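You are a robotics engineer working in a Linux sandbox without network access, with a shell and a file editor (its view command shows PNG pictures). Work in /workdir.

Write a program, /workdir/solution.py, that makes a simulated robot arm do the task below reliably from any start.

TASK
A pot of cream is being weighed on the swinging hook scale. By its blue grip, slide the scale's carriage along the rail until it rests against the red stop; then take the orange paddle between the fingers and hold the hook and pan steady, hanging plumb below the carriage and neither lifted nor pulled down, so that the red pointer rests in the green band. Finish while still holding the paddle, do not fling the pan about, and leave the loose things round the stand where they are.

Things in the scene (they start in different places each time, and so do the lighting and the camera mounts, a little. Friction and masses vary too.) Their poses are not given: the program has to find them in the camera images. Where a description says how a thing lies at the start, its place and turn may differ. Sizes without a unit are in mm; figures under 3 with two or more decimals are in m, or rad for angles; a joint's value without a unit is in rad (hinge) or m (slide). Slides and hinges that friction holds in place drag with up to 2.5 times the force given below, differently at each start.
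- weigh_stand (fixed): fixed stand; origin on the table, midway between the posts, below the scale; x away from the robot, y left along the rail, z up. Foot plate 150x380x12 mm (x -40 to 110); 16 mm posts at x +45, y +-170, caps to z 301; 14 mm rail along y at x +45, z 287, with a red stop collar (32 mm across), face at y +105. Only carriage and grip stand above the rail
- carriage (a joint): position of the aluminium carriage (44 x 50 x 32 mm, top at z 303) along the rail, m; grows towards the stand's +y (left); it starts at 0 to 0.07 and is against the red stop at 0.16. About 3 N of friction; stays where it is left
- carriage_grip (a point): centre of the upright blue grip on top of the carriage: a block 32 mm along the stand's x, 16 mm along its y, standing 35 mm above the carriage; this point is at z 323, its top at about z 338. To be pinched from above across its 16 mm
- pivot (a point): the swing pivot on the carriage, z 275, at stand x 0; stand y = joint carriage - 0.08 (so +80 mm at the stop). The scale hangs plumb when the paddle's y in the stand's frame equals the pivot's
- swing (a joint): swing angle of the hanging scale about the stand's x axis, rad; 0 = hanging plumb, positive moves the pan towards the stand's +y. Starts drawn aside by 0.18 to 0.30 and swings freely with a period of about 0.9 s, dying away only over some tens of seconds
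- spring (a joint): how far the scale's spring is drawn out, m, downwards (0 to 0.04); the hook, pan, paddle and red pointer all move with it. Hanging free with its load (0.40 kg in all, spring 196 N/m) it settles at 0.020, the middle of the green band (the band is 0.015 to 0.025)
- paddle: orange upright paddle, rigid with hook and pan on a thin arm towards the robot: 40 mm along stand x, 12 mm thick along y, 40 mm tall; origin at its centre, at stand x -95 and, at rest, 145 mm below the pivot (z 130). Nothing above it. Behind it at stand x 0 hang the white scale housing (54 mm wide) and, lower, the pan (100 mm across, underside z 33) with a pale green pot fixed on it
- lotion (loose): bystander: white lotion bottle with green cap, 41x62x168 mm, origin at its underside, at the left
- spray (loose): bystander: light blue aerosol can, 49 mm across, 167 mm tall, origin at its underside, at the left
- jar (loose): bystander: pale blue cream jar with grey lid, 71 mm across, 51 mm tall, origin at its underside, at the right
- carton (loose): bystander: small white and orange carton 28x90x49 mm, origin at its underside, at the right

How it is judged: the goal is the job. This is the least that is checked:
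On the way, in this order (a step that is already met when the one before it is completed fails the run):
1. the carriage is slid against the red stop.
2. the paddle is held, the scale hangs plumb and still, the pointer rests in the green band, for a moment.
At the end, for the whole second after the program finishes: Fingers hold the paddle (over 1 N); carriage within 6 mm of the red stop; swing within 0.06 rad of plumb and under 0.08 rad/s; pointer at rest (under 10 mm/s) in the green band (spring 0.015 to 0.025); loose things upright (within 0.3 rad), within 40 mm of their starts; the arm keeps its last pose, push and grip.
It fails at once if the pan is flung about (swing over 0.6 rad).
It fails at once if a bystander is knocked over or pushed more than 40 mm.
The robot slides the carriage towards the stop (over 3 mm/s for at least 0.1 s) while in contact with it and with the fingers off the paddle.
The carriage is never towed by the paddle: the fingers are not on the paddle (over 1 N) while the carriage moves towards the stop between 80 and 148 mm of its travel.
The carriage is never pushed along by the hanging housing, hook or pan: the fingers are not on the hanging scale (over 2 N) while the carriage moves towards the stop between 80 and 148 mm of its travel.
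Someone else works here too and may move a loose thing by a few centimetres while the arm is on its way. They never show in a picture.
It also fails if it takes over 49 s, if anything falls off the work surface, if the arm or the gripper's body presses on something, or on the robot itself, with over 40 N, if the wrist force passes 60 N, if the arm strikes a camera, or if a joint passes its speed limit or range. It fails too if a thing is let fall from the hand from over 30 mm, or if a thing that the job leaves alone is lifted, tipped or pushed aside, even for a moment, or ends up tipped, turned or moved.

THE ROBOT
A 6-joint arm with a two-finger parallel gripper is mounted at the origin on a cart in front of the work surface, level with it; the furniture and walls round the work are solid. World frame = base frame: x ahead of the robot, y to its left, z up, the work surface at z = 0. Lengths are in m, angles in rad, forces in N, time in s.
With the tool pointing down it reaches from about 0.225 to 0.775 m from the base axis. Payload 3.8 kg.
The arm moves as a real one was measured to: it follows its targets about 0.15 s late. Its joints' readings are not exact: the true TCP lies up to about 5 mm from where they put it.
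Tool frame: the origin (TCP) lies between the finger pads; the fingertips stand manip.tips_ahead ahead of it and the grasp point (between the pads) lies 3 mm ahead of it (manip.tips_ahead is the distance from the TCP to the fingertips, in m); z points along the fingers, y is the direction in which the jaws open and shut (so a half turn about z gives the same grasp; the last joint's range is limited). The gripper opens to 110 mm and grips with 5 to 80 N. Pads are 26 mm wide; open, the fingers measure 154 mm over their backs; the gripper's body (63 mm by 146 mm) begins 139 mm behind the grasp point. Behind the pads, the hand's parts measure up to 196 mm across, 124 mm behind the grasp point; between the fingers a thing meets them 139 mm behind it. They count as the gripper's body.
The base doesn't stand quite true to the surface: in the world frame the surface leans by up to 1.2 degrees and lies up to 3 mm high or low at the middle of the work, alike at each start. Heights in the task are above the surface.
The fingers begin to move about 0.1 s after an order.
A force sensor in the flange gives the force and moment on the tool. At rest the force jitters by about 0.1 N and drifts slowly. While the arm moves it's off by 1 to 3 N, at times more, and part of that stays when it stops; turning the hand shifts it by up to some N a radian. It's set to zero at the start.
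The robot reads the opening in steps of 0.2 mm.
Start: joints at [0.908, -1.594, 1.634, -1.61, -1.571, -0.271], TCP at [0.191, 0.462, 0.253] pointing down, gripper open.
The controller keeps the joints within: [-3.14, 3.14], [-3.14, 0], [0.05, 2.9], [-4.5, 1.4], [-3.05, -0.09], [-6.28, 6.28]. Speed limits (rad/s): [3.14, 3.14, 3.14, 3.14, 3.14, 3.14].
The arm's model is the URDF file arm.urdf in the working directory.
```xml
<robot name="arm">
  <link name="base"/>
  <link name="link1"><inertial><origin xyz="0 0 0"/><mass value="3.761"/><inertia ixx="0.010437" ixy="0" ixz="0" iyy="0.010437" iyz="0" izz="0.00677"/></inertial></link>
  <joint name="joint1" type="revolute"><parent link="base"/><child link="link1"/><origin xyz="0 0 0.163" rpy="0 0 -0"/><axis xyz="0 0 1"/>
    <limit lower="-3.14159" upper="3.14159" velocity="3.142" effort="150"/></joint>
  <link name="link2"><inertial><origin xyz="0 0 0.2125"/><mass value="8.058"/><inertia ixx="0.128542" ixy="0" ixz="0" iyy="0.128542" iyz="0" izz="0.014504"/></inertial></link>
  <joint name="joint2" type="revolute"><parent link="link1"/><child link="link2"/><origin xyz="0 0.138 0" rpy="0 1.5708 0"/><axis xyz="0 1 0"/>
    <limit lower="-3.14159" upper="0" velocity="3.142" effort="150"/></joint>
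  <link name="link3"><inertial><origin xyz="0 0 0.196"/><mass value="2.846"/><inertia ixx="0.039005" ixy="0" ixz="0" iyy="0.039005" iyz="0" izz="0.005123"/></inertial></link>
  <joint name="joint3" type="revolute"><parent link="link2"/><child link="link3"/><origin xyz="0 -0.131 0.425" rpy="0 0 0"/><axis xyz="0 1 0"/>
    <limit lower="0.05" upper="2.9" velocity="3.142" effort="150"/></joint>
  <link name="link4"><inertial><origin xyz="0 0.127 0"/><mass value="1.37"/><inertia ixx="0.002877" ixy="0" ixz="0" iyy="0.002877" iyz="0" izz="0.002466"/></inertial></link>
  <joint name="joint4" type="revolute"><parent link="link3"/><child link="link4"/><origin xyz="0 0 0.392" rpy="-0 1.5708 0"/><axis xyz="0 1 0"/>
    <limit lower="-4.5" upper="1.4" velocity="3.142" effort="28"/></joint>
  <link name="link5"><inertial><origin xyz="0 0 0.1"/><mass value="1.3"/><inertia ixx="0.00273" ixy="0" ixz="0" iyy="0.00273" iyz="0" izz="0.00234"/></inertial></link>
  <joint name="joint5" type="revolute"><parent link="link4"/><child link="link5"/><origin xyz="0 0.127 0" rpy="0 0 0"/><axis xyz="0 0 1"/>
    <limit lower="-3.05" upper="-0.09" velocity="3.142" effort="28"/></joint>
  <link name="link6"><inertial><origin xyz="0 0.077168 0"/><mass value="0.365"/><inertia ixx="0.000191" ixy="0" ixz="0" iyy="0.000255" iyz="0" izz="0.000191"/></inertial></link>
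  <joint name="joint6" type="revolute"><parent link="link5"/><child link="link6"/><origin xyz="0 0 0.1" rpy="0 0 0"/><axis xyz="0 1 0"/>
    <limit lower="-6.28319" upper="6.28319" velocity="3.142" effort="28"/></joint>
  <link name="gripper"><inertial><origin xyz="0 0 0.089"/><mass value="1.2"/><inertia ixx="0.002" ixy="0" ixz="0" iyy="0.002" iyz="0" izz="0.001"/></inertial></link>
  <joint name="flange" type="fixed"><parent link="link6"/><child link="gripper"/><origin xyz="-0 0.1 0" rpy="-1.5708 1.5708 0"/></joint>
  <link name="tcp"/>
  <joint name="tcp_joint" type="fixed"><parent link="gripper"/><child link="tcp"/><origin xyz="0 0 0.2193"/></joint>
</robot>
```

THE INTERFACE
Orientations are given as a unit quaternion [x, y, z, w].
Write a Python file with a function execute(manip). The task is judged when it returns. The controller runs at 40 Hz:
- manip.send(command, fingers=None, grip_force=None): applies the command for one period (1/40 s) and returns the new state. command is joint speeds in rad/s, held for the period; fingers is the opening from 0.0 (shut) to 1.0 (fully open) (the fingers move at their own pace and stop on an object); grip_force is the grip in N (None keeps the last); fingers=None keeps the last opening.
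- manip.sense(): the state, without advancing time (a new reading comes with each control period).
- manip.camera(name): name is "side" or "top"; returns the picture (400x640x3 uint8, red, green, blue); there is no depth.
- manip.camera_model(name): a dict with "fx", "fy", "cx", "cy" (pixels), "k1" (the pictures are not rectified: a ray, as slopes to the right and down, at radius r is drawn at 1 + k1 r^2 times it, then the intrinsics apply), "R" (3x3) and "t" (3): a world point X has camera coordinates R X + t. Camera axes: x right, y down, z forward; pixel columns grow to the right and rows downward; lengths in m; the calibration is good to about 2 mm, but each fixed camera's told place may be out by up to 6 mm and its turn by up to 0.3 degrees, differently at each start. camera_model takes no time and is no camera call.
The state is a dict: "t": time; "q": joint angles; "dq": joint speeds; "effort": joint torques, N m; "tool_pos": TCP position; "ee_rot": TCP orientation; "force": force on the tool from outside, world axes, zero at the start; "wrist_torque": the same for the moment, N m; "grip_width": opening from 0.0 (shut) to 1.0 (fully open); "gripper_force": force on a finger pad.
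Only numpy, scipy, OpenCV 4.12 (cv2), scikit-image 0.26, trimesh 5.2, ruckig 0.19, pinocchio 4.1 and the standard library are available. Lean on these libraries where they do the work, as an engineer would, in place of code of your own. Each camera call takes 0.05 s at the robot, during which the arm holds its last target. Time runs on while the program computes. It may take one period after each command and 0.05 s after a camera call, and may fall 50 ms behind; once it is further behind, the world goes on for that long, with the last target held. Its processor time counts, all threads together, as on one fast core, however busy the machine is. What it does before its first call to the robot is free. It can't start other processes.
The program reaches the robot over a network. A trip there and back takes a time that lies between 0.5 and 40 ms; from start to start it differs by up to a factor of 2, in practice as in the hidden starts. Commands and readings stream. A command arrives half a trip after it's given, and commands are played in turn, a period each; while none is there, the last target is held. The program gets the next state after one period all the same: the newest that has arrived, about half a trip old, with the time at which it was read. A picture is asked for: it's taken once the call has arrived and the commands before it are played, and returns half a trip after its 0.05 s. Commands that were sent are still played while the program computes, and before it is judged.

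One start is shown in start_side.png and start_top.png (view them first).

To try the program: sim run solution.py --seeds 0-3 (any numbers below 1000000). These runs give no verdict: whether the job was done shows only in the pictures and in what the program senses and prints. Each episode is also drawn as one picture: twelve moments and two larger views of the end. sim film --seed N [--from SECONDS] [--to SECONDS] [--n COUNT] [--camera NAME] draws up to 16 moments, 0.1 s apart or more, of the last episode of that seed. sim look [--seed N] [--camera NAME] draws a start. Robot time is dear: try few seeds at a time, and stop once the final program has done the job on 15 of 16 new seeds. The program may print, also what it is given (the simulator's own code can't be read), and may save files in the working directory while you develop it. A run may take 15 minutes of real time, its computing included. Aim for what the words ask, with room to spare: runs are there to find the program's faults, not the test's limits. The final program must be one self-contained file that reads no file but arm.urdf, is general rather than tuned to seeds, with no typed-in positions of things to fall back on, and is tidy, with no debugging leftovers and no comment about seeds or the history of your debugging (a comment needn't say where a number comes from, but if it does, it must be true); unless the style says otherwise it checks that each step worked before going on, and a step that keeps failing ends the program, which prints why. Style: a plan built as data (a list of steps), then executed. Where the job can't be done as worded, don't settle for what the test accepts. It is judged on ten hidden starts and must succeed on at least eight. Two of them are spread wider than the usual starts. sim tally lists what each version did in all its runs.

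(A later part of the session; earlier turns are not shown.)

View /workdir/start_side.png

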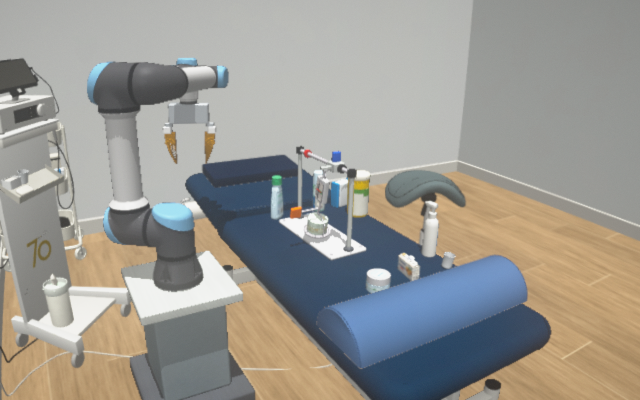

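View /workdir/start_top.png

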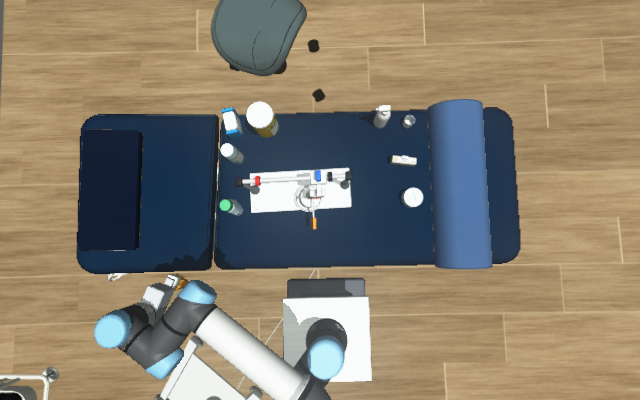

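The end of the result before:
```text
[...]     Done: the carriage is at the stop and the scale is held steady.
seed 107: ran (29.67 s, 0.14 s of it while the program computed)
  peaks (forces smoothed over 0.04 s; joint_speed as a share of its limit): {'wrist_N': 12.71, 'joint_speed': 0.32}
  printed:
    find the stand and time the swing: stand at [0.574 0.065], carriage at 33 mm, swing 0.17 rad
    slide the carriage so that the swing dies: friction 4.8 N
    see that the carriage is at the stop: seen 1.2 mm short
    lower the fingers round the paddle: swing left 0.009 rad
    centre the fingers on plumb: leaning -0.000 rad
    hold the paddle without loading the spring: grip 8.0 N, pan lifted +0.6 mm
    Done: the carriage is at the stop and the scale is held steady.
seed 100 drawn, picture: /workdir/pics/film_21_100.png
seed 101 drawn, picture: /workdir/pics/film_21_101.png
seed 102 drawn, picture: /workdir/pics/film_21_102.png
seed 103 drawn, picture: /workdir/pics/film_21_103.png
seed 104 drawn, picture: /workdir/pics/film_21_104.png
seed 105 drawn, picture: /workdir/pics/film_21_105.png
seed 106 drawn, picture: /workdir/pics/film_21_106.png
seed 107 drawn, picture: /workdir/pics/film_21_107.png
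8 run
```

```bash
cd /workdir; sim run solution.py --seeds 108-115 | grep -v ': ok$' | grep -v drawn; python3 -c "
import cv2,numpy as np,glob
for k,r in enumerate((range(100,108),range(108,116))):
    T=[]
    for s in r:
        i=cv2.imread(glob.glob(f'pics/film_*_{s}.png')[0]); a=i[790:990,160:440]; b=i[790:990,790:1040]
        T.append(cv2.convertScaleAbs(cv2.resize(np.hstack([a,b]),None,fx=1.7,fy=1.7,interpolation=cv2.INTER_CUBIC),alpha=1.4))
    cv2.imwrite(f'v{k}.png',np.vstack([np.hstack(T[i:i+2]) for i in range(0,8,2)]))"
```

View /workdir/v0.png

View /workdir/v1.png

```text
seed 108: ran (29.84 s, 0.05 s of it while the program computed)
  peaks (forces smoothed over 0.04 s; joint_speed as a share of its limit): {'wrist_N': 13.34, 'joint_speed': 0.32}
  printed:
    find the stand and time the swing: stand at [0.563 0.088], carriage at 16 mm, swing 0.18 rad
    slide the carriage so that the swing dies: friction 4.5 N
    see that the carriage is at the stop: seen 1.8 mm short
    lower the fingers round the paddle: swing left 0.006 rad
    centre the fingers on plumb: leaning -0.001 rad
    hold the paddle without loading the spring: grip 8.0 N, pan lifted +0.6 mm
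    Done: the carriage is at the stop and the scale is held steady.
seed 109: ran (29.9 s, 0.05 s of it while the program computed)
  peaks (forces smoothed over 0.04 s; joint_speed as a share of its limit): {'wrist_N': 13.0, 'joint_speed': 0.32}
  printed:
    find the stand and time the swing: stand at [0.526 0.124], carriage at 41 mm, swing 0.19 rad
    slide the carriage so that the swing dies: friction 4.3 N
    see that the carriage is at the stop: seen 1.2 mm short
    lower the fingers round the paddle: swing left 0.007 rad
    centre the fingers on plumb: leaning +0.000 rad
    hold the paddle without loading the spring: grip 8.0 N, pan lifted +0.5 mm
    Done: the carriage is at the stop and the scale is held steady.
seed 110: ran (30.52 s, 0.06 s of it while the program computed)
  peaks (forces smoothed over 0.04 s; joint_speed as a share of its limit): {'wrist_N': 15.64, 'joint_speed': 0.36}
  printed:
    find the stand and time the swing: stand at [ 0.571 -0.067], carriage at 15 mm, swing 0.27 rad
    slide the carriage so that the swing dies: friction 7.0 N
    see that the carriage is at the stop: seen 1.1 mm short
    lower the fingers round the paddle: swing left 0.017 rad
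    centre the fingers on plumb: leaning +0.001 rad
    hold the paddle without loading the spring: grip 8.0 N, pan lifted +0.8 mm
    Done: the carriage is at the stop and the scale is held steady.
seed 111: ran (29.88 s)
  peaks (forces smoothed over 0.04 s; joint_speed as a share of its limit): {'wrist_N': 14.5, 'joint_speed': 0.33}
  printed:
    find the stand and time the swing: stand at [0.544 0.056], carriage at 52 mm, swing 0.18 rad
    slide the carriage so that the swing dies: friction 5.3 N
    see that the carriage is at the stop: seen 1.7 mm short
    lower the fingers round the paddle: swing left 0.004 rad
    centre the fingers on plumb: leaning +0.002 rad
    hold the paddle without loading the spring: grip 8.0 N, pan lifted +0.4 mm
    Done: the carriage is at the stop and the scale is held steady.
seed 112: ran (29.12 s)
  peaks (forces smoothed over 0.04 s; joint_speed as a share of its limit): {'wrist_N': 14.35, 'joint_speed': 0.34}
  printed:
    find the stand and time the swing: stand at [0.551 0.036], carriage at 3 mm, swing 0.22 rad
    slide the carriage so that the swing dies: friction 5.9 N
    see that the carriage is at the stop: seen 1.3 mm short
    lower the fingers round the paddle: swing left 0.015 rad
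    centre the fingers on plumb: leaning -0.001 rad
    hold the paddle without loading the spring: grip 8.0 N, pan lifted +0.1 mm
    Done: the carriage is at the stop and the scale is held steady.
seed 113: ran (29.56 s)
  peaks (forces smoothed over 0.04 s; joint_speed as a share of its limit): {'wrist_N': 13.31, 'joint_speed': 0.34}
  printed:
    find the stand and time the swing: stand at [ 0.585 -0.028], carriage at 31 mm, swing 0.28 rad
    slide the carriage so that the swing dies: friction 4.1 N
    see that the carriage is at the stop: seen 1.0 mm short
    lower the fingers round the paddle: swing left 0.019 rad
    centre the fingers on plumb: leaning +0.001 rad
    hold the paddle without loading the spring: grip 8.0 N, pan lifted +0.2 mm
    Done: the carriage is at the stop and the scale is held steady.
seed 114: ran (29.77 s)
  peaks (forces smoothed over 0.04 s; joint_speed as a share of its limit): {'wrist_N': 15.48, 'joint_speed': 0.31}
  printed:
    find the stand and time the swing: stand at [0.627 0.044], carriage at 41 mm, swing 0.24 rad
    slide the carriage so that the swing dies: friction 7.3 N
    see that the carriage is at the stop: seen 1.2 mm short
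    lower the fingers round the paddle: swing left 0.005 rad
    centre the fingers on plumb: leaning +0.000 rad
    hold the paddle without loading the spring: grip 8.0 N, pan lifted +0.6 mm
    Done: the carriage is at the stop and the scale is held steady.
seed 115: ran (30.13 s)
  peaks (forces smoothed over 0.04 s; joint_speed as a share of its limit): {'wrist_N': 13.94, 'joint_speed': 0.38}
  printed:
    find the stand and time the swing: stand at [ 0.537 -0.081], carriage at -2 mm, swing 0.18 rad
    slide the carriage so that the swing dies: friction 5.5 N
    see that the carriage is at the stop: seen 1.0 mm short
    lower the fingers round the paddle: swing left 0.014 rad
    centre the fingers on plumb: leaning +0.001 rad
    hold the paddle without loading the spring: grip 8.0 N, pan lifted +0.1 mm
    Done: the carriage is at the stop and the scale is held steady.
8 run
```

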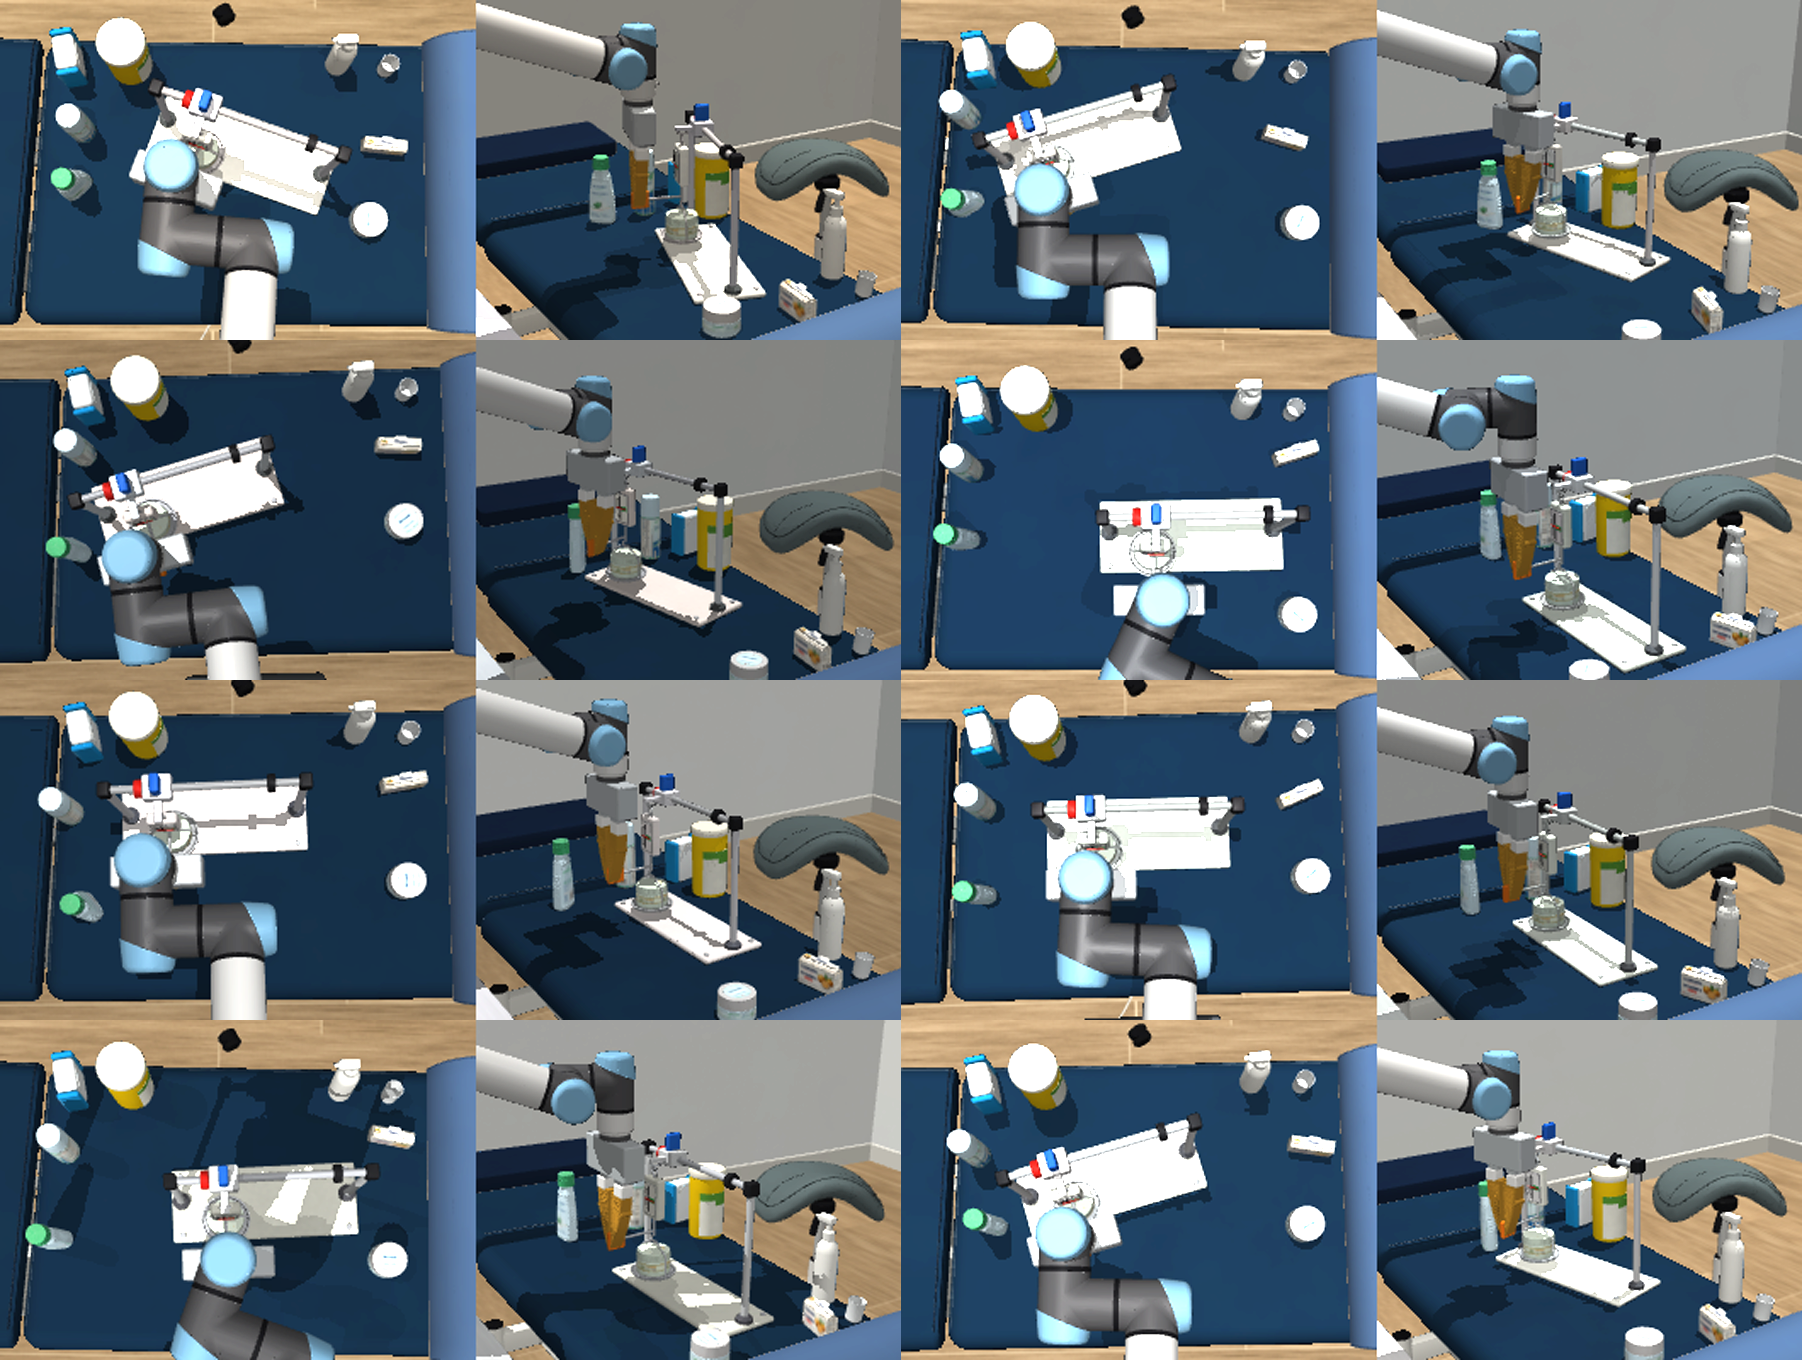

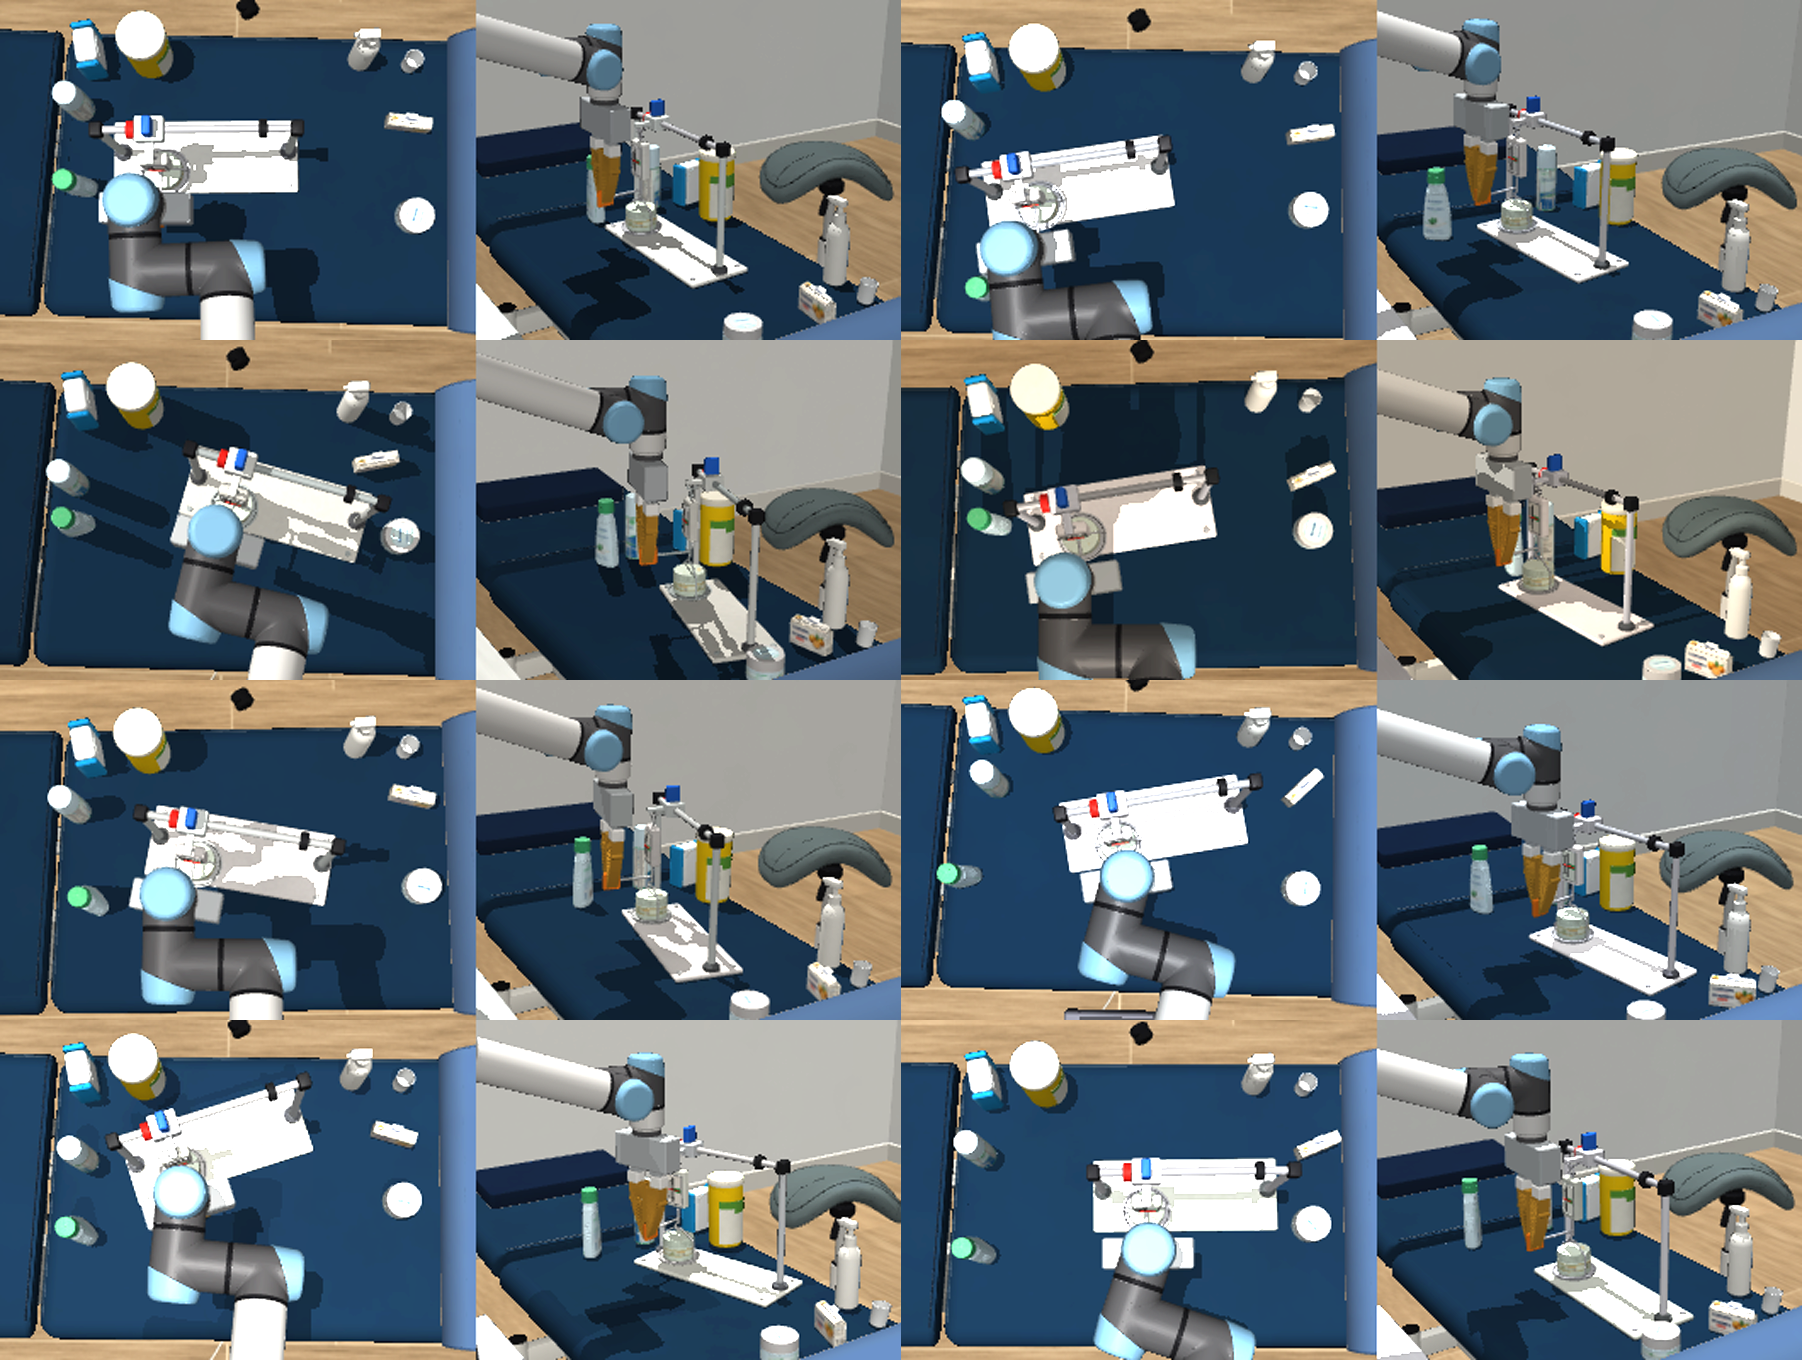

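```bash
cd /workdir; sim film --seed 109 --from 0 --to 29 --n 12 --camera side; f=$(ls -t pics/* | head -1); cp $f v0.png; sim tally; sed -n 335,540p solution.py; awk 'length>100' solution.py
```

View /workdir/v0.png

```text
picture: /workdir/pics/part_0_109.png
version 1, probe.py: 4 runs, on seeds 0-3; peak wrist force 0 N, highest fall 0 mm, largest shift of a thing to be left alone 0 mm
version 2, dev.py: 2 runs, on seeds 0-1; peak wrist force 18 N, highest fall 0 mm, largest shift of a thing to be left alone 0 mm
version 3, dev.py: 3 runs, on seeds 1,11,14; peak wrist force 22 N, highest fall 0 mm, largest shift of a thing to be left alone 0 mm
version 4, dev.py: 2 runs, on seeds 11,14; peak wrist force 14 N, highest fall 0 mm, largest shift of a thing to be left alone 0 mm
version 5, dev.py: 2 runs, on seeds 2,11; peak wrist force 21 N, highest fall 0 mm, largest shift of a thing to be left alone 0 mm
version 6, solution.py as it stands: 16 runs, on seeds 100-115; peak wrist force 16 N, highest fall 0 mm, largest shift of a thing to be left alone 0 mm
        position = self.position if position is None else position
        rotation = self.rotation if rotation is None else rotation
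        q = self.solve(position, rotation)
        speed = (q - self.q) / DT
        if (np.abs(speed).max() > MAX_JOINT_SPEED or np.any(q < self.model.lowerPositionLimit)
                or np.any(q > self.model.upperPositionLimit)):
            raise Abort("the path is beyond the joints' limits")
        self.q, self.position, self.rotation = q, position, rotation
        state = self.manip.send(speed, fingers=float(np.clip(self.opening / MAX_OPENING, 0, 1)),
                                grip_force=self.grip_force)
        if np.linalg.norm(state["force"]) > FORCE_LIMIT:
            raise Abort(f"too much force on the hand: {np.round(state['force'], 1)} N")
        if state["t"] > TIME_LIMIT:
            raise Abort("out of time")
        return state

    def hold(self, duration):
        """Stand still; returns the median force and the median moment."""
        states = [self.tick() for _ in range(round(duration / DT))]
        return np.median([[s["force"], s["wrist_torque"]] for s in states], axis=0)

    def move(self, goal, rotation=None, speed=0.25, touch=None):
        """Go straight and smoothly to goal; back off and fail on a force of `touch` or more."""
        start, start_rotation = self.position, self.rotation
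        turn = np.zeros(3) if rotation is None else pin.log3(rotation @ start_rotation.T)
        distance = np.linalg.norm(goal - start)
        duration = max(distance / speed, np.linalg.norm(turn) / 0.8, np.sqrt(4 * distance), 0.2)
        count = int(np.ceil(duration / DT))
        tare = self.state["force"]
        for u in np.arange(1, count + 1) / count:
            s = u ** 3 * (10 - 15 * u + 6 * u ** 2)
            state = self.tick(start + s * (goal - start), pin.exp3(s * turn) @ start_rotation)
            if touch and np.linalg.norm(state["force"] - tare) > touch:
                self.move(start)
                raise StepFailed("the hand touched something on its way")

    def set_fingers(self, opening, speed):
        """Ramp the fingers' target to the opening and let them arrive."""
        count = int(np.ceil(abs(opening - self.opening) / speed / DT))
        for self.opening in np.linspace(self.opening, opening, count + 1):
            self.tick()
        self.hold(0.3)

    def pinch(self, thickness, force, speed):
        """Close gently on a thing of the given thickness."""
        self.grip_force = force
        self.set_fingers(thickness - 0.004, speed)
        self.opening = 0.0
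        self.hold(0.2)

    def release(self, opening):
        self.opening = self.width
        self.set_fingers(opening, 0.08)

    def holds(self, thickness):
        return abs(self.width - thickness) < 0.003 and self.state["gripper_force"] > 3.0


def calming_slide(swing, start_time, distance):
    """Advances, one per period, that cover the distance and leave the pendulum at rest.

    Moving the pivot with speed v changes the swing's phasor by -(rate^2 / g) times the integral
    of v exp(-i rate t). The speed is a smooth bump with a ripple at the swing's own rate.
    """
    count = round(3 * 2 * np.pi / swing.rate / DT)
    t = (np.arange(count) + 0.5) * DT
    bump = np.sin(np.pi * t / (count * DT)) ** 2
    shapes = DT * bump * np.array([np.ones(count), np.cos(swing.rate * t), np.sin(swing.rate * t)])
    effect = shapes @ np.exp((swing.decay - 1j * swing.rate) * t)
    wanted = swing.at(start_time) * GRAVITY / swing.rate ** 2 / ARM_GAIN
    weights = np.linalg.solve([shapes.sum(axis=1), effect.real, effect.imag],
                              [distance, wanted.real, wanted.imag])
    return weights @ shapes


# ---------------------------------------------------------------- the job

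class Job:
    """The steps and what they share. A step returns what it measured, or raises StepFailed."""

    def __init__(self, manip):
        self.arm = Arm(manip)
        self.top, self.side = Camera(manip, "top"), Camera(manip, "side")
        self.tips_ahead = manip.tips_ahead
        self.stand = self.swing = None
        self.hand_offset = np.zeros(3)    # from a point as seen to that point as the arm has it
        self.free_force = self.free_moment = None     # readings with nothing in the hand
        self.drag = 0.0                   # the carriage's friction

    def hand_rotation(self, lean):
        """Fingers down, leant about the rail, with the jaws opening along it."""
        return self.stand.axes @ pin.exp3(np.array([0.0, np.pi - lean, 0.0]))

    def tcp_for(self, tips, lean):
        return tips + self.hand_offset - self.tips_ahead * self.hand_rotation(lean)[:, 2]

    def at_grip(self, height):
        """The TCP that puts the fingertips this high above the top of the blue grip."""
        return self.tcp_for(self.stand.grip(GRIP_TOP + height), GRIP_LEAN)

    def at_paddle(self, height):
        """The TCP that puts the fingertips this high above the top of the plumb paddle."""
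        return self.tcp_for(self.stand.paddle() + (PADDLE_HALF_HEIGHT + height) * self.stand.up, 0)

    def watch_swing(self):
        """Measure the swing again; if the paddle is hidden, the last estimate stands."""
        sightings = track([self.side], self.stand, ["paddle"], 1.1, radius=6)
        rows = sightings.get((self.side, "paddle"))
        if rows is not None:
            self.swing = fit_swing(self.side, self.stand, self.swing, rows)

    def advance(self, distance):
        """One period along the rail, yielding across it; returns the force against the motion."""
        arm, rail = self.arm, self.stand.rail
        force = arm.state["force"] - self.free_force
        across = force - rail * (force @ rail)
        arm.tick(arm.position + distance * rail + YIELD_RATE * DT * across)
        return (self.free_force - arm.state["force"]) @ rail

    def survey(self):
        self.top.shift, self.side.shift = np.zeros(2), np.zeros(2)
        guess = guess_stand(self.top, self.top.shoot()[0])
        require(guess is not None, "no stop, grip and paddle in the top picture")
        sightings = track([self.top, self.side], guess, PARTS, 2.0, radius=9)
        require(all((self.top, part) in sightings for part in PARTS), "lost sight of the scale")
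        self.stand, self.swing, misfit = fit_scene(self.top, self.side, guess, sightings)
        require(misfit < 1.0, f"the swing fits the pictures badly ({misfit:.1f} pixels)")
        return (f"stand at {np.round(self.stand.origin[:2], 3)}, carriage at "
                f"{self.stand.carriage * 1000:.0f} mm, swing {abs(self.swing.phasor):.2f} rad")

    def go_above_grip(self):
        arm = self.arm
        self.stand.carriage = max(self.stand.carriage, END_MARGIN)
        goal = self.at_grip(CLEARANCE)
        arm.opening = GRIP_OPENING
        arm.move(np.array([*arm.position[:2], goal[2] + 0.01]))
        arm.move(goal, self.hand_rotation(GRIP_LEAN))
        arm.hold(0.3)
        require(np.linalg.norm(arm.state["tool_pos"] - goal) < 0.005, "the arm did not arrive")

    def take_grip(self):
        arm, rail = self.arm, self.stand.rail
        if arm.opening < GRIP_OPENING:
            arm.release(GRIP_OPENING)
        arm.move(self.at_grip(-GRIP_DEPTH), speed=0.05, touch=10.0)
        arm.hold(0.25)
        self.free_force, _ = arm.hold(0.15)
        arm.pinch(GRIP_THICKNESS, GRIP_FORCE, speed=0.05)
        gap = arm.width - GRIP_THICKNESS
        if gap > 0.002:               # one finger has not been able to centre the carriage
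            push = (arm.hold(0.1)[0] - self.free_force) @ rail
            arm.move(arm.position + np.sign(push) * gap / 2 * rail)
            arm.hold(0.4)
        require(arm.holds(GRIP_THICKNESS), "the fingers are not on the grip")

    def slide_and_calm(self):
        arm, stand = self.arm, self.stand
        self.watch_swing()
        distance = TRAVEL - CREEP_DISTANCE - stand.carriage
        arm.hold(0.1)
        drags = [self.advance(step)
                 for step in calming_slide(self.swing, arm.state["t"] + ARM_LAG, distance)]
        self.drag = np.median(drags[len(drags) // 2:])
        stand.carriage += distance
        require(arm.holds(GRIP_THICKNESS), "the grip has slipped from the fingers")
        return f"friction {self.drag:.1f} N"

    def press_to_stop(self):
        arm, stand = self.arm, self.stand
        for _ in range(round(2.2 * CREEP_DISTANCE / CREEP_SPEED / DT)):
            if self.advance(CREEP_SPEED * DT) > self.drag + STOP_FORCE:
                break
        else:
            raise StepFailed("the stop was not felt")
        overshoot = (arm.position - arm.state["tool_pos"]) @ stand.rail
        arm.move(arm.position - overshoot * stand.rail)
        arm.hold(0.2)
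        stand.carriage = TRAVEL
        self.hand_offset = stand.rail * ((arm.state["tool_pos"] - stand.grip()) @ stand.rail)

    def leave_grip(self):
        self.arm.release(GRIP_OPENING)
        require(self.arm.width > GRIP_THICKNESS + 0.02, "the fingers did not open")
        self.arm.move(self.at_grip(CLEARANCE))

    def go_above_paddle(self):
        arm, up = self.arm, self.stand.up
        goal = self.at_paddle(2 * CLEARANCE)
        arm.move(goal + up * ((arm.position - goal) @ up), self.hand_rotation(0))
        arm.move(goal, touch=12.0)
        arm.hold(0.2)

    def check_carriage(self):
        stand = self.stand
        for camera in (self.top, self.side):
            pixel = camera.find(camera.shoot()[0], "grip", stand.grip(), radius=12)
            if pixel is not None:
                expected = camera.project(stand.grip())
                along = camera.project(stand.grip() + 0.001 * stand.rail) - expected
                short = (expected - pixel) @ along / (along @ along)
                require(short < 6, f"the carriage is seen {short:.0f} mm short of the stop")
                return f"seen {short:.1f} mm short"
        raise StepFailed("the grip is out of sight")

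    def straddle_paddle(self):
        arm = self.arm
```

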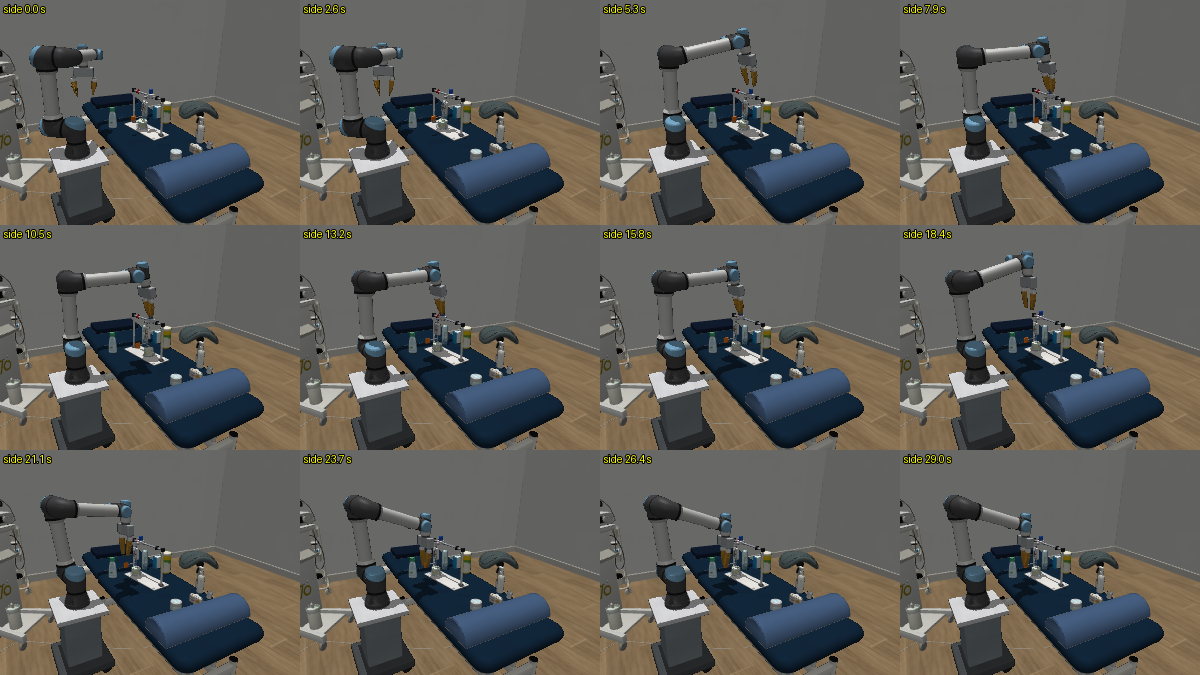

